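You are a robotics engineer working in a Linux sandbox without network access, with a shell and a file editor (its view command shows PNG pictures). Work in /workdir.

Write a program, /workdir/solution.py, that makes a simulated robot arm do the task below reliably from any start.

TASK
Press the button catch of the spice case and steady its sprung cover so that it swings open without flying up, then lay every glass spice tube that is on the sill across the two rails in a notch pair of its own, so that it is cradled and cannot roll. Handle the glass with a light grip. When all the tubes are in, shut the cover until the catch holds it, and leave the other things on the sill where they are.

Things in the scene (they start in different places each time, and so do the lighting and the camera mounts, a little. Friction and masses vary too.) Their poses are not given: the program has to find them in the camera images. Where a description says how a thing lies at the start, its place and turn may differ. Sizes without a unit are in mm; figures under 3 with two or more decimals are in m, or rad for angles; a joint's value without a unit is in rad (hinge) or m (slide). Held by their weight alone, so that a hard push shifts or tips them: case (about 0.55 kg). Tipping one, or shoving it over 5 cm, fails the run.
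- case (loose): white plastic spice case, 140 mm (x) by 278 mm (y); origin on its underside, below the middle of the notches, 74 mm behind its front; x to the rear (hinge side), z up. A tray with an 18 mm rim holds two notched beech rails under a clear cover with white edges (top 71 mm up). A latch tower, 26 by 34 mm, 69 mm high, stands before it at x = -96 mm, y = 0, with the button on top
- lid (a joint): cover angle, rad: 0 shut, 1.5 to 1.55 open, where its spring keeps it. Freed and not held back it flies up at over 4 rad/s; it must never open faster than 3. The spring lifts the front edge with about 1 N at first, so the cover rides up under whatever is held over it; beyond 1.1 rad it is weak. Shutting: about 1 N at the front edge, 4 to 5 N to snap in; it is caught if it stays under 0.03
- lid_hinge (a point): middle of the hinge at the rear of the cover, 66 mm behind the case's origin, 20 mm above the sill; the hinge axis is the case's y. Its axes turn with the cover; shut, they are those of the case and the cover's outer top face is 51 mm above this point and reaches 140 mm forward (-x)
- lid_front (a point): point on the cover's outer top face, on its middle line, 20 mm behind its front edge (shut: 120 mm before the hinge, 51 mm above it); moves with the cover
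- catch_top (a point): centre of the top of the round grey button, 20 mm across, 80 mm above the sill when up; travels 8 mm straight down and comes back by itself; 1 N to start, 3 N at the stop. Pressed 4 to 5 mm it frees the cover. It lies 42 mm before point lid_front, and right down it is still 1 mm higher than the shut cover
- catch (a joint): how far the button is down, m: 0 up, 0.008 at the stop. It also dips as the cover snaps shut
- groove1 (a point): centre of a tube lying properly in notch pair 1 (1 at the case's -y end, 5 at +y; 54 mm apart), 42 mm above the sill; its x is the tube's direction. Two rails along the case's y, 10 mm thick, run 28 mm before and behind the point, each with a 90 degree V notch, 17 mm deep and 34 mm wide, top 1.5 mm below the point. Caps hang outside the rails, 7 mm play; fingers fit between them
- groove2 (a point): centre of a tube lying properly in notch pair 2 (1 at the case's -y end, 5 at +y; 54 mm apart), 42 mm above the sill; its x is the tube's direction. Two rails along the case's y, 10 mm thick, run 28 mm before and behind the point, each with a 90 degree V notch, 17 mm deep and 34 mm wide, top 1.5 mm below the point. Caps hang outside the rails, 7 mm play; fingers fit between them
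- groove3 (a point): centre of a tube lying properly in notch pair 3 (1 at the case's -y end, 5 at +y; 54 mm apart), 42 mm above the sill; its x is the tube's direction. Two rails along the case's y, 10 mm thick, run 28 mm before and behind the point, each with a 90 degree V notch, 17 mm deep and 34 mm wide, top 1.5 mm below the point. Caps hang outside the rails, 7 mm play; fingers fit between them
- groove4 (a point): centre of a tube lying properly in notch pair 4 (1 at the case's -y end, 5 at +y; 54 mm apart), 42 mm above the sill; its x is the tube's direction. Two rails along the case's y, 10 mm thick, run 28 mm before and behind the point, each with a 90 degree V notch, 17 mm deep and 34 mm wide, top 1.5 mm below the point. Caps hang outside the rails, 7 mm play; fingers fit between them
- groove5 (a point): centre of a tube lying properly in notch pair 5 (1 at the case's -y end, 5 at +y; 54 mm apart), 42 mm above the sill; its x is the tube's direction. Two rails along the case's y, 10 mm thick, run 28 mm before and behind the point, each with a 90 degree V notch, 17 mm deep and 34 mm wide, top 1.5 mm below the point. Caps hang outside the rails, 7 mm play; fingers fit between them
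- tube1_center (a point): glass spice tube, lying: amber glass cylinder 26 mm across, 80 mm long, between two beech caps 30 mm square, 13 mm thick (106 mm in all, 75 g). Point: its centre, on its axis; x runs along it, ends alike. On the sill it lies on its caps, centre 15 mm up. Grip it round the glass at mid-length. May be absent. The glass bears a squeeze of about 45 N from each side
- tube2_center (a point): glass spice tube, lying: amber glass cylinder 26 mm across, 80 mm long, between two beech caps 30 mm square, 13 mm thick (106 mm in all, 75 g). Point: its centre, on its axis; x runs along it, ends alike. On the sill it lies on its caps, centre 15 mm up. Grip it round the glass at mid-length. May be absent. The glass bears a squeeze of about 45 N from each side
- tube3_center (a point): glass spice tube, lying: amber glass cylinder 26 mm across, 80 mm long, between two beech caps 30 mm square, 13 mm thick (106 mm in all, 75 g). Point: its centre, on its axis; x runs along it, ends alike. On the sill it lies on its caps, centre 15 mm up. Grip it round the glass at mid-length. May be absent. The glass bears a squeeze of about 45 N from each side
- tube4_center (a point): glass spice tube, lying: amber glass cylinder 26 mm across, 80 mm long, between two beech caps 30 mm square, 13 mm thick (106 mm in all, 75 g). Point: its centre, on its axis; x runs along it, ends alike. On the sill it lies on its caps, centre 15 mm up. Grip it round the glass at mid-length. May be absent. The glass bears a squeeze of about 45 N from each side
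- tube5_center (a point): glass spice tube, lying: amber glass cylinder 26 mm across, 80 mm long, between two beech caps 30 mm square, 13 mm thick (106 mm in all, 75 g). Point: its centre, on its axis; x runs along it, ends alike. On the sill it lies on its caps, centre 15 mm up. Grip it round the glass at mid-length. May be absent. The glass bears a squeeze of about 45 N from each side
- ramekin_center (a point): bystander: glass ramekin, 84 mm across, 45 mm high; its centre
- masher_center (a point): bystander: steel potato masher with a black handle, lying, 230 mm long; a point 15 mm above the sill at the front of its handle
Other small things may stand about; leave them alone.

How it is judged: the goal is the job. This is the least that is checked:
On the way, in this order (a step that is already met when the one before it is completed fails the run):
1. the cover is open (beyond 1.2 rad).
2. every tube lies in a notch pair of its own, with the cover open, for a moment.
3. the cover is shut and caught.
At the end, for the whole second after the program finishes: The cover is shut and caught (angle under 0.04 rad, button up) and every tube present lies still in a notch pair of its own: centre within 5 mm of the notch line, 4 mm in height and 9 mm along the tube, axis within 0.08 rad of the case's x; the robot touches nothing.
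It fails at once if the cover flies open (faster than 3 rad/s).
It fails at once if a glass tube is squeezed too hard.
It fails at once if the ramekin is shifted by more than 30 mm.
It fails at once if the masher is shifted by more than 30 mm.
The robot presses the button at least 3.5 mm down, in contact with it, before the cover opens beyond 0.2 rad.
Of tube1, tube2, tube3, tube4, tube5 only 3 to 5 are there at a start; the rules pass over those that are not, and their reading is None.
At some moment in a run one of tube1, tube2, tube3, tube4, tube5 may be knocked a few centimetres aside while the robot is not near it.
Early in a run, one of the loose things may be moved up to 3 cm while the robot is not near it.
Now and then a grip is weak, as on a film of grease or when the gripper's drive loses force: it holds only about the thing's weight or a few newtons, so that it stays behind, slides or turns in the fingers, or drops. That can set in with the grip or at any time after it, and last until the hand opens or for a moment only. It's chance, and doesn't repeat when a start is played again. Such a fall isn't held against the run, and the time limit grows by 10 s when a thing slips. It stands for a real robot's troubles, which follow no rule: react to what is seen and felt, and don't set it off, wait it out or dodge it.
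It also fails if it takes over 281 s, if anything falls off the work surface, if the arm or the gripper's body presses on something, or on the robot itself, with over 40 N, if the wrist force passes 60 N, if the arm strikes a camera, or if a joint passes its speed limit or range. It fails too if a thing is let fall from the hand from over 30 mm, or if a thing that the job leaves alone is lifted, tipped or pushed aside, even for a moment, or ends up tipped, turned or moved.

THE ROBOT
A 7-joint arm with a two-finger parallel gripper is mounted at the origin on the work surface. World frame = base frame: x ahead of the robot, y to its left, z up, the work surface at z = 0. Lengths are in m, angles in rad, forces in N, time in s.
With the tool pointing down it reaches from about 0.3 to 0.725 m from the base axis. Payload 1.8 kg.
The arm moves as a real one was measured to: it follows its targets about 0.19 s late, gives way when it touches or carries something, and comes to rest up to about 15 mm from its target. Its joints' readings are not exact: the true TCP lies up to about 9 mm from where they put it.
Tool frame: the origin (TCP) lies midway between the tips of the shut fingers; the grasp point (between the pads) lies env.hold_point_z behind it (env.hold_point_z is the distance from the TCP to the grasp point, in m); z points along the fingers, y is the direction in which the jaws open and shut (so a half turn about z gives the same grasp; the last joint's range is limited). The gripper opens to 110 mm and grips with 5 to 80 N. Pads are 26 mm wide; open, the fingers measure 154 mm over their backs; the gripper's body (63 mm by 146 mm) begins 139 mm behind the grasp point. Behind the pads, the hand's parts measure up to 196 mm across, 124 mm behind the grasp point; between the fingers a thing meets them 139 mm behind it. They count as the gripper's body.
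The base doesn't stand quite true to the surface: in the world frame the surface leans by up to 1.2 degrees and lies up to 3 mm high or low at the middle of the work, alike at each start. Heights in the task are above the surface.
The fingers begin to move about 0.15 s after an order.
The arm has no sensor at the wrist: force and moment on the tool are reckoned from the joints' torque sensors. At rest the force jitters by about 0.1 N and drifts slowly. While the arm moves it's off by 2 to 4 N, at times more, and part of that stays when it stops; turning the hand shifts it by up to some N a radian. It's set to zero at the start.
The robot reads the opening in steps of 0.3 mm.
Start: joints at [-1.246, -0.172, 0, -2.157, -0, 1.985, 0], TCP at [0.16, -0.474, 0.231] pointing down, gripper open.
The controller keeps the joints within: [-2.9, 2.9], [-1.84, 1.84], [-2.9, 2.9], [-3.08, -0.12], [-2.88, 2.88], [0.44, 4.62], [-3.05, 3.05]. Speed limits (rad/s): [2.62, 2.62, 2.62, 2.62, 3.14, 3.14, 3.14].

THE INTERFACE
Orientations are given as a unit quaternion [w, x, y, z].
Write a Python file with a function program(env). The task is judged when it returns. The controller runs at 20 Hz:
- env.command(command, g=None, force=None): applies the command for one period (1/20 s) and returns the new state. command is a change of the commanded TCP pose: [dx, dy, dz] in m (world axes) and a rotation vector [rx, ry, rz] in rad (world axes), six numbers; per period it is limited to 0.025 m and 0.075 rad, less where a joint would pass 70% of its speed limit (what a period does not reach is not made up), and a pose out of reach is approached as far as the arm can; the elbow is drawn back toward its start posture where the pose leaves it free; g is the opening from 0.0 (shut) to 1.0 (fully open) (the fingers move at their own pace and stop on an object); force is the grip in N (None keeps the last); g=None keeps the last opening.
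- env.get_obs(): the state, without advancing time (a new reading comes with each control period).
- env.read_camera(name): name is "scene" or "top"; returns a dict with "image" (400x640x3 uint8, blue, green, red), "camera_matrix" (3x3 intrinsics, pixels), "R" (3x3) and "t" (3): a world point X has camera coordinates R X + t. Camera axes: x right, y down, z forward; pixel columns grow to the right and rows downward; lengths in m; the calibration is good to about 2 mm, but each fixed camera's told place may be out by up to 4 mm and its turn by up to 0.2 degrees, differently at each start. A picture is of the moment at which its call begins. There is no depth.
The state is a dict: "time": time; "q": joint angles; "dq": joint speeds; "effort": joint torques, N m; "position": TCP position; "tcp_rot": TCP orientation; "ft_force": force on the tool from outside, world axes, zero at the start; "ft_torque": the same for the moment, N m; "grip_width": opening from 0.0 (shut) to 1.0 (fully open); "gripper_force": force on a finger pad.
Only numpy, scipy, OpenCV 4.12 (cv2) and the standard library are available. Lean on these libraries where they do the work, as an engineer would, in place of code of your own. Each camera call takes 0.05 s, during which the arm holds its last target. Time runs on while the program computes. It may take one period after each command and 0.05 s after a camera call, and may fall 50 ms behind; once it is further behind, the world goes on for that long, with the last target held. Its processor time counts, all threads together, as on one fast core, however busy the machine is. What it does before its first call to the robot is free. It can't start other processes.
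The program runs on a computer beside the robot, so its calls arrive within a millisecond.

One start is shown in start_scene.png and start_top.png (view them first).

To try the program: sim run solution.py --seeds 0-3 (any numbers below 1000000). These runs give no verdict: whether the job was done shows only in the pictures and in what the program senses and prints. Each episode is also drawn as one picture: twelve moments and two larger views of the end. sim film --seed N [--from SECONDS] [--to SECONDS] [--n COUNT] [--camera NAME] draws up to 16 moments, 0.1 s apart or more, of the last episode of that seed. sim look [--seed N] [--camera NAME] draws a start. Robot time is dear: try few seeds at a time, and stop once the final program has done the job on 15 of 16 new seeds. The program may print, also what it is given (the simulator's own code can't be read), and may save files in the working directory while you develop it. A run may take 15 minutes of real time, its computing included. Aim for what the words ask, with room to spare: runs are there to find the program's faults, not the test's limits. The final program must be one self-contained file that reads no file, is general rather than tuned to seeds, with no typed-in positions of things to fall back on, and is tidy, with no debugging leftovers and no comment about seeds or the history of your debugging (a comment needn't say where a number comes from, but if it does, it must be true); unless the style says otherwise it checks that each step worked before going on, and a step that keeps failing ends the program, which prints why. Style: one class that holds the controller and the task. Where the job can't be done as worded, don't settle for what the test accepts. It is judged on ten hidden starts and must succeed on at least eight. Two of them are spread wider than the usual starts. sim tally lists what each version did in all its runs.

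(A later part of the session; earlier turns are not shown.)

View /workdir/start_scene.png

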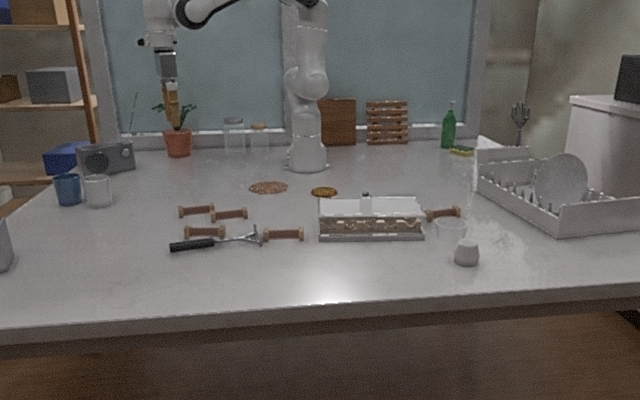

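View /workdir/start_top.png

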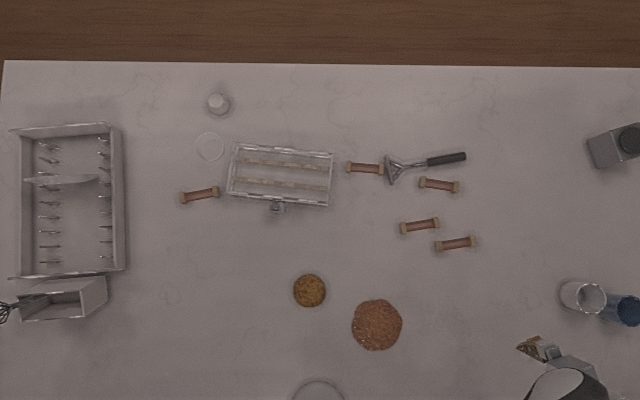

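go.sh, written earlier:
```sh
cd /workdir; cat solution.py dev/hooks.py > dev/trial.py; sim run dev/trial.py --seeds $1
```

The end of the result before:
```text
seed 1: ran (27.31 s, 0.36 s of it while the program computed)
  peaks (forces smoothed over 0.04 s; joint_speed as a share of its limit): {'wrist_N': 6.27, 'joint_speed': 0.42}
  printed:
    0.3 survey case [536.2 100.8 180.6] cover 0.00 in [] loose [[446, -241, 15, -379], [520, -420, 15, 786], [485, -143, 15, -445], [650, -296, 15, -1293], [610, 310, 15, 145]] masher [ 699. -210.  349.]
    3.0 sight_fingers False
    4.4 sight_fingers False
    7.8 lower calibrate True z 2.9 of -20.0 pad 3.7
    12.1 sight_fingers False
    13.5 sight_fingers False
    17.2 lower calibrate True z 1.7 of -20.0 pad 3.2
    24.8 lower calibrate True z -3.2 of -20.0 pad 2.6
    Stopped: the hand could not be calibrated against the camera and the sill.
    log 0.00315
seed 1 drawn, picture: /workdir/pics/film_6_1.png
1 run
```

```bash
cd /workdir; cat > dev/t4.py <<'E'
from off import *
import inspect,textwrap
src=textwrap.dedent(inspect.getsource(SpiceCaseRobot.sight_fingers)).replace("    if good.mean()","    self.dbg=(points+shift+offsets[:,None]*normals,good,points+shift);print(shift,result.x,len(good),'good %.2f mad %.2f'%(good.mean(),np.median(abs(result.fun))),np.median(contrast.max(0)))\n    if good.mean()")
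ns=dict(vars(S));exec(src,ns);ims=[]
for key in sys.argv[1:]:
  D=pickle.load(open('data/run_%s.pkl'%key,'rb'))
  for v in D['views']:
    if v['why']=='sight_fingers':
        r=robot();r.errors=v['errors'];r.state=v['state'];r.photograph=lambda n,f=0:r.make_view(n,[v]);ns['sight_fingers'](r)
        P,g,M=r.dbg;c=(P.mean(0)-25).astype(int);im=cv2.resize(cv2.convertScaleAbs(v['image'][c[1]:c[1]+50,c[0]:c[0]+50],alpha=1.5),None,fx=9,fy=9,interpolation=cv2.INTER_CUBIC)
        for p,k,m in zip(P,g,M):cv2.circle(im,((p-c+.5)*9).astype(int),2,(0,255,0) if k else (0,0,255),-1);cv2.circle(im,((m-c+.5)*9).astype(int),1,(255,0,0),-1)
        ims.append(im)
ims+=[ims[0]*0]*(-len(ims)%4)
cv2.imwrite('data/a.png',np.vstack([np.hstack(ims[i:i+4]) for i in range(0,len(ims),4)]))
E
python3 dev/t4.py 0.00315
```

View /workdir/data/a.png

```text
[-5.  -0.5] [-0.166  0.251 -0.368] 60 good 0.98 mad 0.35 0.36366418
[-4.5 -0.5] [-0.069 -0.212 -0.408] 83 good 0.93 mad 0.38 0.415344
[-4.   0.5] [ 0.434 -0.298  0.103] 49 good 0.98 mad 0.40 0.36643642
[-4.  0.] [ 0.378  0.418 -0.358] 61 good 0.87 mad 0.52 0.36419034
[-4.5  3.5] [ 1.683  0.014 -0.534] 69 good 1.00 mad 0.09 0.94166005
```

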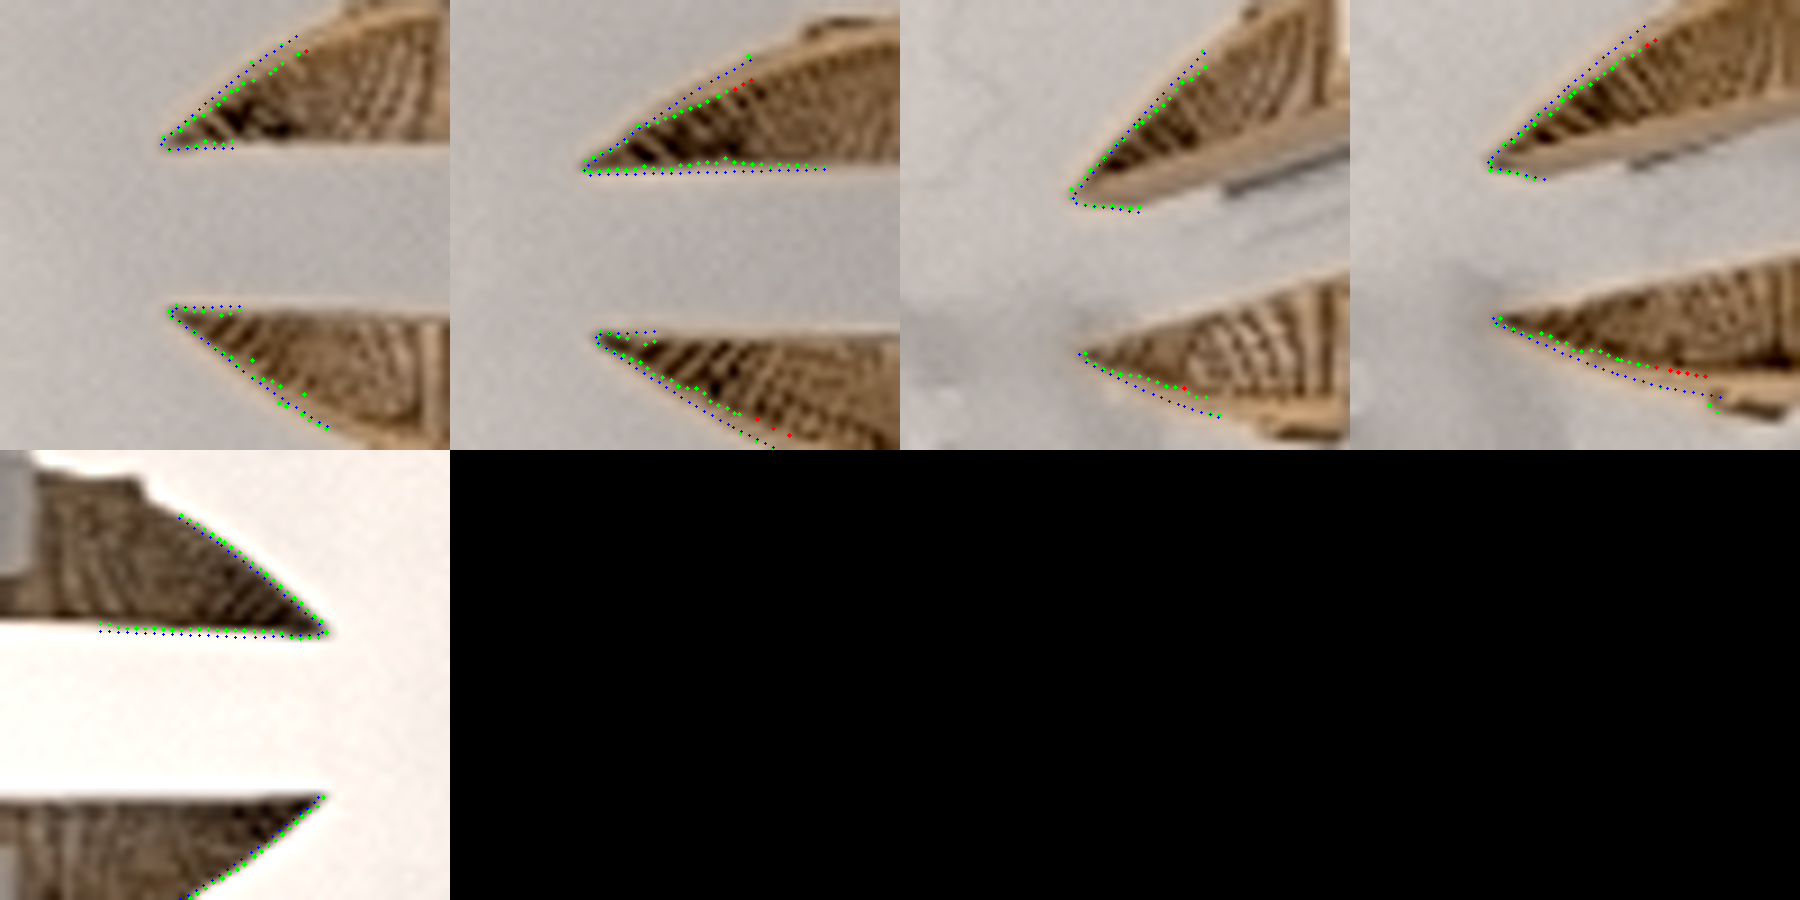

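```bash
cd /workdir; python3 - <<'E'
s=open('solution.py').read()
a=s.index("    def sight_fingers");b=s.index("    def solve_errors")
s=s[:a]+'''    def sight_fingers(self):
        """Measure where the fingers' outline lies in the top view. Returns whether it was seen."""
        view, hand = self.photograph('top', 3), self.hand_pose()
        matrix, solids = self.projection(view), self.finger_solids(self.width)
        corners = self.project(matrix, to_sill(hand, solids)).astype(np.float32)
        points, normals = [], []
        for solid, own in zip(solids, corners):
            hull = cv2.convexHull(own, returnPoints=False)[:, 0]
            for i, j in zip(hull, np.roll(hull, -1)):
                edge, length = own[j] - own[i], np.linalg.norm(own[j] - own[i])
                for share in np.arange(.5, length) / length:
                    if .012 < solid[i, 2] + share * (solid[j, 2] - solid[i, 2]) < .062:
                        points.append(own[i] + share * edge)
                        normals.append(edge[::-1] * [1, -1] / length)
        points, normals = np.array(points), np.array(normals)
        warm = cv2.GaussianBlur(view.warm, (0, 0), .6)

        def contrast(at, order):
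            inner, outer = (map_coordinates(warm, np.moveaxis(at + side * normals, -1, 0)[::-1],
                                            order=order) for side in (-1, 1))
            return inner - outer

        shifts = lattice(np.arange(-10, 10.1, .5), np.arange(-10, 10.1, .5))
        shift = shifts[contrast(points + shifts[:, None], 1).mean(1).argmax()]
        across = np.arange(-2, 2.01, .05)
        profiles = contrast(points + shift + across[:, None, None] * normals, 3)
        offsets = across[profiles.argmax(0)]
        good = (profiles.max(0) > .02) & (abs(offsets) < 1.9)
        if good.mean() < .6:
            return False
        # The third unknown is how much the blur thins or thickens the fingers all round.
        design = np.c_[normals, np.ones(len(normals))][good]
        result = least_squares(lambda x: design @ x - offsets[good], np.zeros(3), loss='cauchy', f_scale=.3)
        if np.median(abs(result.fun)) > .5:
            return False
        pixel = self.project(matrix, to_sill(hand, (0, 0, .03))) + shift + result.x[:2]
        self.sightings.append((view, self.state['q'], pixel))
        return True

'''+s[b:]
s=s.replace("blue=image[..., 0], ","")
open('solution.py','w').write(s)
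t=open('dev/t4.py').read()
t=t.replace('replace("    if good.mean()"','replace("    if np.median"').replace('np.median(contrast.max(0)))\\n    if good.mean()','np.median(profiles.max(0)))\\n    if np.median').replace("print(shift,result.x,","print(shift+result.x[:2],result.x[2].round(2),")
open('dev/t4.py','w').write(t)
E
python3 dev/t4.py 0.00315
cat > dev/t5.py <<'E'
from off import *
s2=pickle.load(open(sorted(glob.glob('data/ex2_*'))[0],'rb'))[1];T=[s['top'] for s in s2 if 'top' in s]
r=robot()
for i in(3,4,7,11,12):
    r.state=T[i]['obs'];r.photograph=lambda n,f=0:r.make_view(n,[T[i]]);print(r.sight_fingers())
for v in pickle.load(open('data/run_0.00315.pkl','rb'))['views']:
    if v['why']=='sight_fingers':r.state=v['state'];r.photograph=lambda n,f=0:r.make_view(n,[v]);print(r.sight_fingers())
r.solve_errors();print(r.errors*1e3)
for v,q,p in r.sightings:
    t,R=r.hand(q);print(t,r.project(r.projection(v),t-.03*R[:,2])-p)
E
python3 dev/t5.py
```

View /workdir/data/a.png

```text
[-6.162 -0.273] -0.12 62 good 1.00 mad 0.10 0.12113088
[-6.121 -0.61 ] -0.16 71 good 1.00 mad 0.09 0.11731839
[-5.462  0.493] -0.25 60 good 1.00 mad 0.17 0.11626211
[-5.823  0.368] -0.32 67 good 1.00 mad 0.14 0.1238733
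[-2.926  3.492] -0.41 62 good 1.00 mad 0.08 0.11559328
True
True
True
True
True
True
True
True
True
True
[  6.7    -8.84   -3.765 -13.513  17.751  -3.562  -0.      0.685  -3.708  -0.174   3.067   0.099  -0.51    0.     -0.002   0.001]
[ 0.577 -0.294  0.129] [-0.299 -0.224]
[ 0.676 -0.196  0.126] [-0.074 -0.488]
[ 0.596 -0.021  0.127] [ 0.064 -0.466]
[0.701 0.104 0.147] [0.655 0.97 ]
[0.596 0.328 0.147] [0.1   0.085]
[ 0.375 -0.325  0.139] [-0.08   0.261]
[ 0.377 -0.325  0.141] [0.09 0.18]
[ 0.628 -0.113  0.145] [-0.151 -0.081]
[ 0.629 -0.115  0.145] [ 0.226 -0.291]
[0.411 0.302 0.139] [-0.383  0.   ]
```

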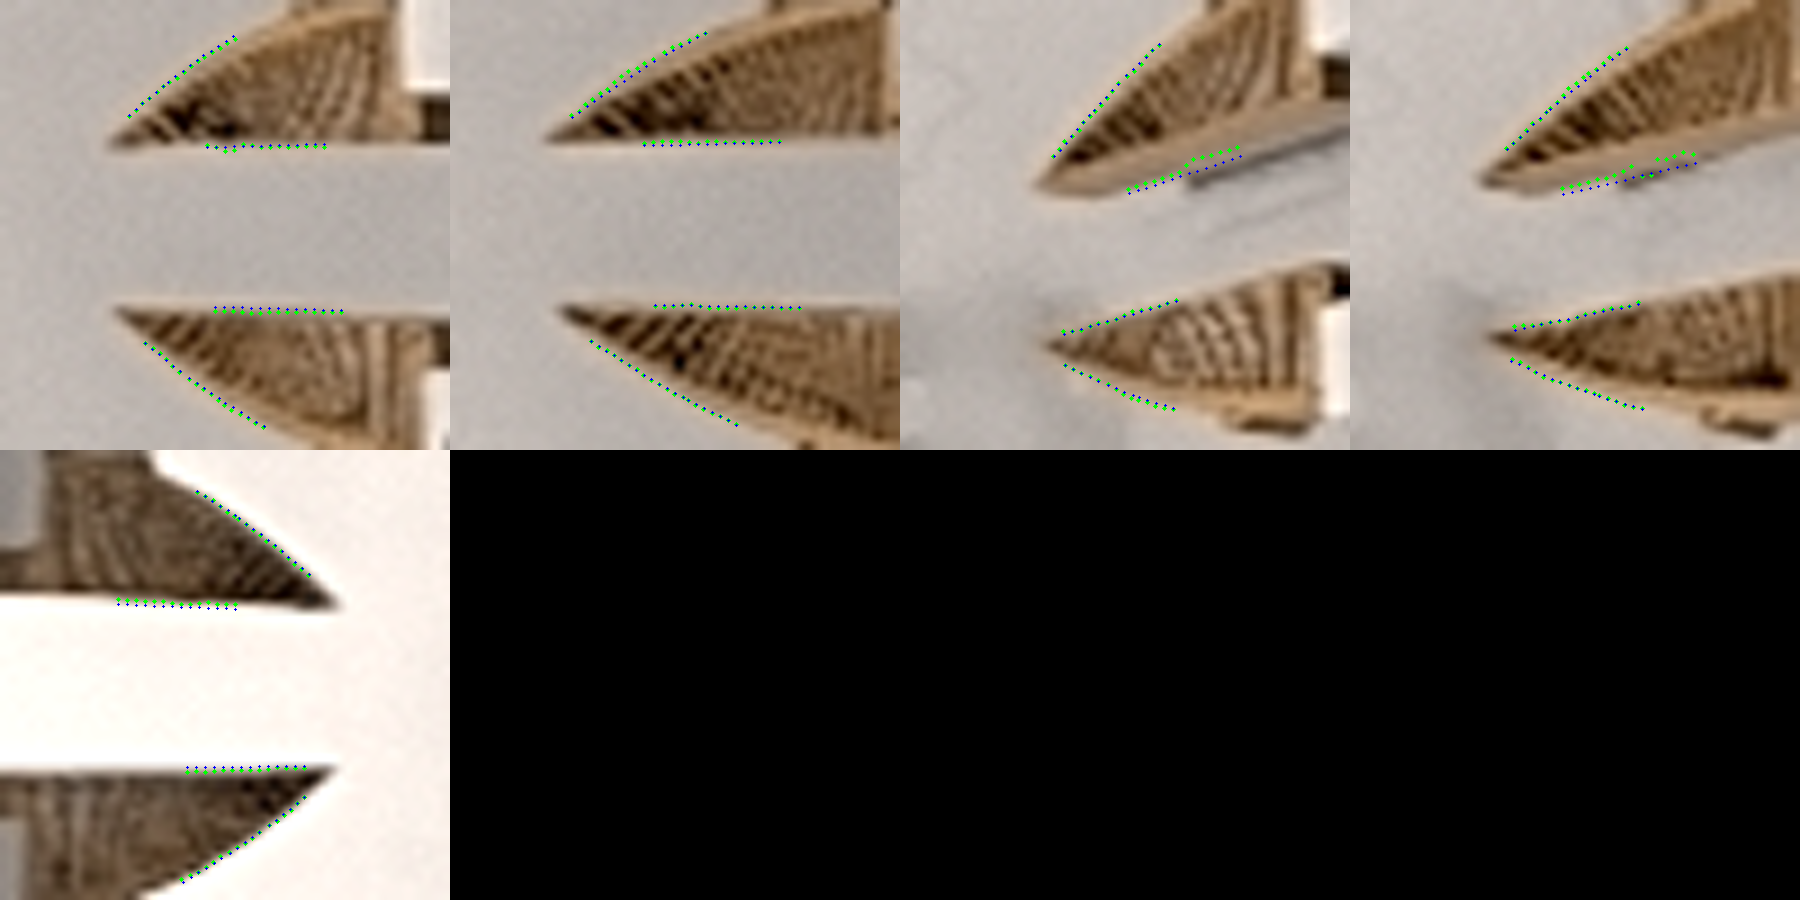

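```bash
cd /workdir; cat > dev/ed.py <<'E'
s=open('/workdir/solution.py').read()
def rep(a,b):
    global s
    assert s.count(a)==1,(s.count(a),a)
    s=s.replace(a,b)
def between(a,b,new):
    global s
    i=s.index(a);j=s.index(b,i);s=s[:i]+new+s[j:]
def save():open('/workdir/solution.py','w').write(s)
E
PYTHONPATH=dev python3 - <<'E'
from ed import *
rep("""# Expected size of the unknowns: joint offsets, top camera shift and turn, sill height and lean.
ERROR_SIZES = np.r_[[.008] * 7, [.0025] * 3, [.002] * 3, .003, .012, .012]""","""# Expected size of the unknowns: joint offsets, the top camera's shift and turn, the sill's height
# and lean, and how far along the fingers their sighted outline is biased.
ERROR_SIZES = np.r_[[.01] * 7, [.0025] * 3, [.002] * 3, .003, .012, .012, .002]""")
rep("errors[13:]","errors[13:16]")
rep("""                rows.append((self.project(self.projection(view, errors), tcp - .03 * rot[:, 2]) - pixel) / .3)""","""                point = tcp - (.03 + errors[16]) * rot[:, 2]
                rows.append((self.project(self.projection(view, errors), point) - pixel) / .3)""")
save()
E
sh dev/go.sh 1
```

```text
seed 1: ran (150.52 s, 4.07 s of it while the program computed)
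  peaks (forces smoothed over 0.04 s; joint_speed as a share of its limit): {'wrist_N': 8.42, 'joint_speed': 0.49}
  printed:
    0.3 survey case [536.2 100.8 180.6] cover 0.00 in [] loose [[446, -241, 15, -379], [520, -420, 15, 786], [485, -143, 15, -445], [650, -296, 15, -1293], [610, 310, 15, 145]] masher [ 699. -210.  349.]
    6.4 lower calibrate True z 2.9 of -20.0 pad 3.4
    14.3 lower calibrate True z -0.3 of -20.0 pad 0.6
    22.1 lower calibrate True z -5.2 of -20.0 pad 0.9
    23.3 calibrate (array([  0. ,   0.5,   8.7, -10.3,  12.3,  -0.3,   0. ,   1.2,  -2.3,   0.7,   2.2,   0.6,  -0.6,  -1.9,   8.3,  -5.4,   1.1]), 3, 3)
    26.2 survey case [538.6  96.  180.7] cover 0.00 in [] loose [[449, -247, 15, -376], [523, -426, 15, 789], [653, -301, 15, -1293], [487, -148, 15, -443], [612, 306, 15, 141]] masher [ 701. -215.  349.]
    33.0 lower open_cover True z 70.9 of 64.0 pad 4.0
    44.4 survey case [539.8  94.7 181.5] cover 1.56 in [] loose [[523, -426, 15, 788], [417, -186, 15, -381], [653, -301, 15, -1292], [487, -148, 15, -444], [612, 306, 15, 141]] masher [ 701. -215.  349.]
    51.4 lower pick True z 35.1 of 3.0 pad 0.0
    52.8 pick held None w 43.9 f 0.0 room 128 tilt [0. 0.]
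    55.6 survey case [539.8  94.7 181.7] cover 1.56 in [] loose [[523, -426, 15, 789], [417, -186, 15, -380], [653, -301, 15, -1292], [487, -148, 15, -444], [612, 306, 15, 141]] masher [ 701. -215.  349.]
    65.2 pick held [-0.2 13.1  0.6] w 23.4 f 15.0 room 128 tilt [0. 0.]
    67.9 inspect [-0.2 13.1  0.6] fit [1.9 9.8] 0.55
    73.8 lower lay_down False z 28.2 of 25.9 pad 15.0
    80.8 survey case [539.9  94.6 181.4] cover 1.56 in [(2, 4.2, 0.2)] loose [[417, -186, 15, -381], [487, -148, 15, -444], [653, -301, 15, -1292], [612, 306, 15, 143]] masher [ 701. -215.  349.]
    90.2 pick held [ 0.6 13.  -3.3] w 23.4 f 15.0 room 10 tilt [0. 0.]
    92.2 inspect [ 0.6 13.  -3.3] fit [7.9 9.7] 0.37
    98.3 lower lay_down False z 28.4 of 26.0 pad 15.0
    105.4 survey case [539.9  94.5 182. ] cover 1.56 in [(0, 1.1, -0.1), (2, 4.3, 0.1)] loose [[487, -148, 15, -445], [653, -301, 15, -1292], [612, 306, 15, 142]] masher [ 701. -215.  349.]
    110.7 lower pick True z 35.0 of 3.0 pad 0.0
    112.1 pick held None w 43.9 f 0.0 room 54 tilt [0. 0.]
    114.2 survey case [539.9  94.5 182.2] cover 1.56 in [(0, 1.0, -0.1), (2, 4.3, 0.2)] loose [[487, -148, 15, -445], [653, -301, 15, -1292], [612, 306, 15, 141]] masher [ 701. -215.  349.]
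    119.4 lower pick True z 35.0 of 3.0 pad 0.0
    120.8 pick held None w 43.9 f 0.0 room 54 tilt [0. 0.]
    122.9 survey case [539.9  94.5 182.1] cover 1.56 in [(0, 1.0, -0.1), (2, 4.3, 0.2)] loose [[487, -148, 15, -445], [653, -301, 15, -1292], [612, 306, 15, 141]] masher [ 701. -215.  349.]
    128.0 lower pick True z 35.0 of 3.0 pad 0.0
    129.4 pick held None w 43.9 f 0.0 room 54 tilt [0. 0.]
    131.5 survey case [539.9  94.4 182.2] cover 1.56 in [(0, 1.0, -0.0), (2, 4.2, 0.2)] loose [[487, -148, 15, -445], [653, -301, 15, -1293], [612, 306, 15, 141]] masher [ 701. -215.  349.]
    136.6 lower pick True z 35.0 of 3.0 pad 0.0
    138.0 pick held None w 43.9 f 0.0 room 54 tilt [0. 0.]
    140.2 survey case [539.9  94.4 182. ] cover 1.56 in [(0, 1.1, -0.0), (2, 4.2, 0.3)] loose [[487, -148, 15, -445], [653, -301, 15, -1292], [612, 306, 15, 141]] masher [ 701. -215.  349.]
    145.2 lower pick True z 35.0 of 3.0 pad 0.0
    146.6 pick held None w 43.9 f 0.0 room 54 tilt [0. 0.]
    148.8 survey case [539.9  94.4 182.1] cover 1.56 in [(0, 1.0, -0.0), (2, 4.2, 0.2)] loose [[487, -148, 15, -445], [653, -301, 15, -1293], [612, 306, 15, 141]] masher [ 701. -215.  349.]
    Stopped: five tries in a row have put no tube in the case.
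    log 0.00315
seed 1 drawn, picture: /workdir/pics/film_7_1.png
1 run
```

```bash
cd /workdir; python3 dev/seg.py 0.00315 50.3 51.6 1;python3 dev/seg.py 0.00315 61 65.3 3; python3 dev/seg.py 0.00315 70.5 76.5 2; cat > dev/t6.py <<'E'
from off import *
ims=[]
for key in sys.argv[1:]:
  D=pickle.load(open('data/run_%s.pkl'%key,'rb'))
  for v in D['views']:
    if v['why']=='inspect':
        r=robot();r.errors=v['errors'];r.state=v['state'];w=r.make_view('scene',[v]);h=r.hand_pose();print(h)
        c=(r.project(r.projection(w),h[:3])-(40,45)).astype(int);sl=np.s_[c[1]:c[1]+70,c[0]:c[0]+80]
        im=cv2.resize(np.vstack([cv2.convertScaleAbs(v['image'][sl],alpha=1.3),cv2.cvtColor(np.clip(w.warm[sl]*400+50,0,255).astype(np.uint8),8)]),None,fx=5,fy=5,interpolation=cv2.INTER_CUBIC)
        for s in list(r.finger_solids(r.width))+r.tube_layers(np.array([0,0,.013,0,0,0]))[1]:cv2.polylines(im,[cv2.convexHull(((r.project(r.projection(w),to_sill(h,s))-c+.5)*5).astype(np.int32))],True,(255,0,0))
        ims.append(im)
ims+=[ims[0]*0]*(-len(ims)%5)
cv2.imwrite('data/a.png',np.vstack([np.hstack(ims[i:i+5]) for i in range(0,len(ims),5)]))
E
python3 dev/t6.py 0.00315
```

View /workdir/data/a.png

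```text
50.35 set [ 522.7 -425.6   39. ] e [-0.8 -0.5  1.5] w 43.9 pad 0.00 [-1.7 10.7  1.3]
50.40 set [ 522.7 -425.6   39. ] e [-1.4 -1.   1.3] w 43.9 pad 0.00 [-1.5 10.7  1.7]
50.45 set [ 522.7 -425.6   39. ] e [-1.3 -0.7  1. ] w 43.9 pad 0.00 [-1.4 11.2  1.1]
50.50 set [ 522.7 -425.6   39. ] e [-0.6  0.3  0.8] w 43.9 pad 0.00 [-0.6 10.8  2.1]
50.55 set [ 522.7 -425.6   39. ] e [0.5 1.5 0.7] w 43.9 pad 0.00 [-0.3 10.5  2.5]
50.60 set [ 522.7 -425.6   39. ] e [1.  2.1 0.6] w 43.9 pad 0.00 [-0.3 10.2  2.3]
50.65 set [ 522.7 -425.6   39. ] e [0.8 2.  0.7] w 43.9 pad 0.00 [-0.6  9.7  2.1]
50.70 set [ 522.7 -425.6   39. ] e [0.3 1.2 0.8] w 43.9 pad 0.00 [-1.1  9.9  1.9]
50.75 set [ 522.7 -425.6   39. ] e [-0.6  0.2  0.8] w 43.9 pad 0.00 [-0.7  9.1  2. ]
50.80 set [ 522.7 -425.6   39. ] e [-1.2 -0.6  0.8] w 43.9 pad 0.00 [-0.4  9.4  1.9]
50.85 set [ 522.7 -425.6   39. ] e [-1.4 -0.8  0.7] w 43.9 pad 0.00 [-0.1  9.8  1.5]
50.90 set [ 522.7 -425.6   39. ] e [-1.1 -0.3  0.5] w 43.9 pad 0.00 [ 0.2 10.8  1.2]
50.95 set [ 522.7 -425.6   39. ] e [-0.4  0.6  0.4] w 43.9 pad 0.00 [ 0.3 10.9  1.1]
51.00 set [ 522.7 -425.6   39. ] e [0.3 1.4 0.3] w 43.9 pad 0.00 [ 0.4 11.5  1.3]
51.05 low [ 522.7 -425.6   37.3] e [0.5 1.8 0.2] w 43.9 pad 0.00 [ 0.1 11.5  1.6]
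51.10 low [ 522.7 -425.6   35.6] e [0.3 1.5 0.2] w 43.9 pad 0.00 [ 0.2 11.3  0.7]
51.15 low [ 522.7 -425.6   33.9] e [-0.3  0.7  0.3] w 43.9 pad 0.00 [-0.5 10.4  0.6]
51.20 low [ 522.7 -425.6   32.1] e [-0.9 -0.1  0.4] w 43.9 pad 0.00 [-0.6 10.9  0.4]
51.25 low [ 522.7 -425.6   30.4] e [-1.3 -0.5 -1.2] w 43.9 pad 0.00 [-0.9 10.3  0.7]
51.30 low [ 522.7 -425.6   28.7] e [-1.5 -0.6 -2.8] w 43.9 pad 0.00 [-0.6 10.7  1.3]
51.35 low [ 522.7 -425.6   27. ] e [-1.2 -0.2 -4. ] w 43.9 pad 0.00 [-0.7 10.9  1.5]
51.40 low [ 522.7 -425.6   25.3] e [-0.3  0.3 -4.6] w 43.9 pad 0.00 [-0.9 11.2  1.9]
51.45 mov [ 522.  -426.1   35.4] e [0. 0. 0.] w 43.9 pad 0.00 [-0.6 11.5  1.4]
51.50 mov [ 522.  -426.1   36.2] e [ 0.6 -0.2  2. ] w 43.9 pad 0.00 [-0.2 10.3  0.3]
51.55 mov [ 522.  -426.1   37.5] e [ 0.6 -0.7  3.9] w 43.9 pad 0.00 [-1.2 10.5 -0.4]
61.13 low [ 522.7 -425.6   25.3] e [-0.9  0.2 -3.3] w 43.9 pad 0.00 [-2.   9.8  1.9]
61.28 low [ 522.7 -425.6   20.1] e [-0.1 -0.4 -1.6] w 43.9 pad 0.00 [-1.2 10.7  1.3]
61.43 low [ 522.7 -425.6   15. ] e [-0.2 -0.2 -0.4] w 43.9 pad 0.00 [-1.3  9.9  1.5]
61.58 low [ 522.7 -425.6    9.9] e [-0.4  0.  -0.7] w 43.9 pad 0.00 [-0.7  9.9  2.7]
61.73 low [ 522.7 -425.6    4.7] e [-0.6 -0.1 -0.6] w 43.9 pad 0.00 [-1.  10.7  2.5]
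61.88 low [ 522.7 -425.6    3. ] e [-0.1  0.2 -0.3] w 43.9 pad 0.00 [-0.6 10.8  3.1]
62.03 low [ 522.7 -425.6    3. ] e [ 0.2 -0.5  0.6] w 43.9 pad 0.00 [-0.4 10.   1.9]
62.18 low [ 522.7 -425.6    3. ] e [ 0.3 -0.7  1.1] w 43.9 pad 0.00 [-0.3 10.4  2.1]
62.33 wai [ 522.7 -425.6    3. ] e [ 0.6 -0.4  1.1] w 43.9 pad 0.00 [-0.2 10.6  1.5]
62.48 set [ 522.7 -425.6    3. ] e [ 0.4 -0.6  1.1] w 43.9 pad 0.00 [-0.  10.5  1.3]
62.63 wai [ 522.7 -425.6    3. ] e [ 0.5 -0.6  1.1] w 43.9 pad 0.00 [ 0.  10.9  1.1]
62.78 wai [ 522.7 -425.6    3. ] e [ 0.5 -0.4  1.1] w 23.4 pad 15.08 [-0.  10.7  1.2]
62.93 wai [ 522.7 -425.6    3. ] e [ 0.4 -0.4  1.1] w 23.4 pad 14.99 [ 0.1 10.5  0.9]
63.08 wai [ 522.7 -425.6    3. ] e [ 0.4 -0.4  1.1] w 23.4 pad 14.99 [ 0.2 10.4  0.7]
63.23 wai [ 522.7 -425.6    3. ] e [ 0.4 -0.5  1.1] w 23.4 pad 14.99 [ 0.4 10.6  0.5]
63.38 mov [ 522.7 -425.6    4.8] e [ 0.3 -0.4  1.1] w 23.4 pad 14.99 [ 0.5 10.2  0.2]
63.53 mov [ 522.7 -425.6    9.9] e [ 0.3 -0.3  1.8] w 23.4 pad 14.99 [ 0.5 10.3 -1. ]
63.68 mov [ 522.7 -425.6   17.4] e [-0.5  0.4  3.9] w 23.4 pad 14.99 [-0.6 10.2 -2.2]
63.83 mov [ 522.7 -425.6   25.8] e [-1.6  1.   3.8] w 23.4 pad 14.99 [-0.  11.4 -2.3]
63.98 mov [ 522.7 -425.6   33.8] e [-2.   1.4  2.1] w 23.4 pad 14.99 [-1.2 10.7 -2.3]
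64.13 mov [ 522.7 -425.6   39.8] e [-1.4  1.   1. ] w 23.4 pad 14.99 [ 0.5 10.7 -1.9]
64.28 mov [ 522.7 -425.6   42.8] e [-0.9  0.5  0.1] w 23.4 pad 14.99 [-1.4  9.8 -1.8]
64.43 mov [ 522.7 -425.6   45.3] e [-0.9  0.5 -1. ] w 23.4 pad 14.99 [-0.9  9.6 -0.2]
64.58 mov [ 522.7 -425.6   56.8] e [-0.7  0.4 -0.7] w 23.4 pad 14.99 [-0.7  9.9 -1. ]
64.73 mov [ 522.7 -425.6   74.8] e [-0.3  0.3  3.6] w 23.4 pad 14.99 [-0.5 10.8 -3. ]
64.88 mov [ 522.7 -425.6   94.7] e [-2.   1.5  4. ] w 23.4 pad 14.99 [ 0.4 10.7 -1.9]
65.03 mov [ 522.7 -425.6  111. ] e [-2.1  1.4  1.4] w 23.4 pad 14.99 [ 0.3 11.1 -0.8]
65.18 mov [ 522.7 -425.6  119.4] e [-1.2  0.9 -1.3] w 23.4 pad 14.99 [-0.  10.9 -2.4]
70.59 mov [540.   94.7  91.3] e [-1.9 -0.9 -0.7] w 23.4 pad 14.99 [2.3 9.1 1.2]
70.69 mov [540.   94.7  79.8] e [-2.1 -0.3 -3.2] w 23.4 pad 14.99 [2.2 8.1 1.6]
70.79 mov [540.   94.7  69.4] e [-1.4  1.1 -3.4] w 23.4 pad 14.99 [3.8 9.3 1. ]
70.89 mov [540.   94.7  61.6] e [-0.6  1.7 -1.8] w 23.4 pad 14.99 [ 2.   8.2 -0.1]
70.99 mov [540.   94.7  57.4] e [0.1 0.8 0.1] w 23.4 pad 14.99 [2.8 8.5 0.2]
71.09 wai [540.   94.7  56.9] e [ 0.5 -0.2  1.7] w 23.4 pad 14.99 [1.9 8.2 0.7]
71.19 wai [540.   94.7  56.9] e [ 0.3 -0.6  3. ] w 23.4 pad 14.99 [2.4 7.8 0.1]
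71.29 set [540.   94.7  56.9] e [ 0.4 -0.4  3.5] w 23.4 pad 14.99 [2.  7.7 0.3]
71.39 set [540.   94.7  56.9] e [ 0.2 -0.4  3.2] w 23.4 pad 14.99 [2.3 7.6 0. ]
71.49 set [540.   94.7  56.9] e [ 0.2 -0.5  3.2] w 23.4 pad 14.99 [ 1.7  7.8 -0.5]
71.59 set [540.   94.7  56.9] e [ 0.1 -0.3  3.1] w 23.4 pad 14.99 [ 2.1  7.8 -0.7]
71.69 set [540.   94.7  56.9] e [-0.2 -0.   2.7] w 23.4 pad 14.99 [ 2.7  7.7 -0.6]
71.79 set [540.   94.7  56.9] e [-0.5  0.2  2. ] w 23.4 pad 14.99 [ 2.9  8.3 -1.1]
71.89 set [540.   94.7  56.9] e [-0.9  0.3  1.5] w 23.4 pad 14.99 [ 2.1  8.5 -1.1]
71.99 set [540.   94.7  56.9] e [-1.   0.3  1.1] w 23.4 pad 14.99 [ 2.4  8.6 -1. ]
72.09 set [540.   94.7  56.9] e [-1.1  0.1  1. ] w 23.4 pad 14.99 [ 2.4  8.5 -1.3]
72.19 low [540.   94.7  55.6] e [-1.1 -0.   0.9] w 23.4 pad 14.99 [ 2.   8.5 -0.7]
72.29 low [540.   94.7  53.1] e [-1.2  0.2  0.7] w 23.4 pad 14.99 [ 2.1  8.4 -1. ]
72.39 low [540.   94.7  50.7] e [-1.4  0.5 -0.4] w 23.4 pad 14.99 [ 2.2  8.9 -0.1]
72.49 low [540.   94.7  48.2] e [-1.7  0.6 -2.1] w 23.4 pad 14.99 [2.  8.9 0.9]
72.59 low [540.   94.7  45.7] e [-0.5  0.7 -2.8] w 23.4 pad 14.99 [2.8 8.3 1.9]
72.69 low [540.   94.7  43.2] e [ 0.2  0.6 -2.9] w 23.4 pad 14.99 [3.1 7.6 1.8]
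72.79 low [540.   94.7  40.7] e [-0.4  0.5 -2.8] w 23.4 pad 14.99 [3.1 8.1 1.8]
72.89 low [540.   94.7  38.3] e [-0.6  0.6 -2.3] w 23.4 pad 14.99 [1.7 8.3 2. ]
72.99 low [540.   94.7  35.8] e [-0.5  0.7 -1.7] w 23.4 pad 14.99 [2.1 7.7 2.3]
73.09 low [540.   94.7  33.3] e [-0.6  0.4 -1.2] w 23.4 pad 14.99 [2.  7.8 1.9]
73.19 low [540.   94.7  30.8] e [-0.5  0.2 -0.9] w 23.4 pad 14.99 [1.2 7.9 2.3]
73.29 low [540.   94.7  28.3] e [-0.2  0.3 -0.5] w 23.4 pad 14.99 [1.6 8.2 1.3]
73.39 low [540.   94.7  25.9] e [-0.   0.5 -0.4] w 23.4 pad 14.99 [1.7 8.4 0.6]
73.49 low [540.   94.7  25.9] e [-0.2  0.5 -0.5] w 23.4 pad 15.00 [0.  7.6 6.8]
73.59 low [540.   94.7  25.9] e [-0.6  0.3 -2.4] w 23.4 pad 14.99 [1.3 8.  4.6]
73.69 low [540.   94.7  25.9] e [-0.5  0.3 -2.4] w 23.4 pad 14.99 [1.  8.4 5.2]
73.79 low [540.   94.7  25.9] e [-0.6  0.3 -2.4] w 23.4 pad 14.99 [0.7 8.  5.6]
73.89 wai [540.6  94.5  28.2] e [0. 0. 0.] w 23.4 pad 14.99 [0.9 8.2 5.9]
73.99 wai [540.6  94.5  28.2] e [-0.  0. -0.] w 31.9 pad 0.00 [1.9 8.3 0.6]
74.09 wai [540.6  94.5  28.2] e [0. 0. 0.] w 39.1 pad 0.00 [2.2 8.6 0.8]
74.19 wai [540.6  94.5  28.2] e [ 0.1 -0.1  0. ] w 40.0 pad 0.00 [2.  8.3 0.8]
74.29 wai [540.6  94.5  28.2] e [0.1 0.  0.1] w 40.0 pad 0.00 [2.2 8.2 1.1]
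74.39 wai [540.6  94.5  28.2] e [0.1 0.2 0.1] w 40.0 pad 0.00 [2.2 8.7 0.9]
74.49 mov [540.6  94.5  29.7] e [0.  0.2 0.1] w 40.0 pad 0.00 [1.9 8.6 0.8]
74.59 mov [540.6  94.5  33.6] e [ 0.1 -0.1  0.1] w 40.0 pad 0.00 [1.9 8.2 0.2]
74.69 mov [540.6  94.5  39.2] e [ 0.1 -0.3  1.5] w 40.0 pad 0.00 [2.  8.  0.2]
74.79 mov [540.6  94.5  45.2] e [ 0.2 -0.5  4.8] w 40.0 pad 0.00 [ 1.7  8.3 -0.9]
74.89 mov [540.6  94.5  50.1] e [-0.5 -0.5  6.3] w 40.0 pad 0.00 [ 2.5  8.2 -0.7]
74.99 mov [540.6  94.5  52.9] e [-1.9 -0.5  5.1] w 40.0 pad 0.00 [ 1.6  8.7 -0.4]
75.09 mov [540.6  94.5  53.8] e [-1.8 -0.6  2.9] w 40.0 pad 0.00 [ 2.4  8.9 -0.8]
75.19 mov [540.6  94.5  58.2] e [-1.1 -0.4  0.8] w 40.0 pad 0.00 [ 2.9  8.5 -1.6]
75.29 mov [540.6  94.5  66.5] e [-1.   0.  -0.5] w 40.0 pad 0.00 [ 2.6  8.9 -2.5]
75.39 mov [540.6  94.5  77.5] e [-0.3  0.   2.3] w 40.0 pad 0.00 [ 2.7  8.6 -1.8]
75.49 mov [540.6  94.5  89.7] e [ 0.3 -0.6  5.5] w 40.0 pad 0.00 [ 1.5  8.  -1.3]
75.59 mov [540.6  94.5 101.5] e [-1.1 -0.9  5.7] w 40.0 pad 0.00 [ 3.1  9.3 -0.3]
75.69 mov [540.6  94.5 111.3] e [-2.4 -0.6  3.8] w 40.0 pad 0.00 [ 1.9  7.8 -1. ]
75.79 mov [540.6  94.5 117.7] e [-2.  -0.3  1.7] w 40.0 pad 0.00 [ 2.6  9.8 -1.1]
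75.89 mov [540.6  94.5 120. ] e [-1.1 -0.3 -0.1] w 40.0 pad 0.00 [2.5 7.6 0.1]
75.99 mov [540.6  94.5 122.2] e [-0.4 -0.  -1.8] w 40.0 pad 0.00 [ 2.3  7.7 -0.5]
76.09 mov [540.6  94.5 128.6] e [ 0.2  0.3 -3.3] w 40.0 pad 0.00 [ 1.8  7.9 -1.6]
76.19 mov [540.6  94.5 138.5] e [ 0.9  0.6 -1.6] w 40.0 pad 0.00 [ 2.3  8.  -2.8]
76.29 mov [540.6  94.5 151.1] e [1.5 0.6 2.5] w 40.0 pad 0.00 [ 1.2  7.7 -2.8]
76.39 mov [540.6  94.5 165. ] e [ 0.7 -0.   4.5] w 40.0 pad 0.00 [ 2.6  8.1 -2.6]
76.49 mov [540.6  94.5 178.9] e [-0.6 -0.4  3.8] w 40.0 pad 0.00 [ 2.4  8.7 -1.1]
[ 0.458  0.003  0.141  1.205 -0.003 -0.004]
[ 0.419  0.002  0.141 -1.203  0.004  0.002]
```

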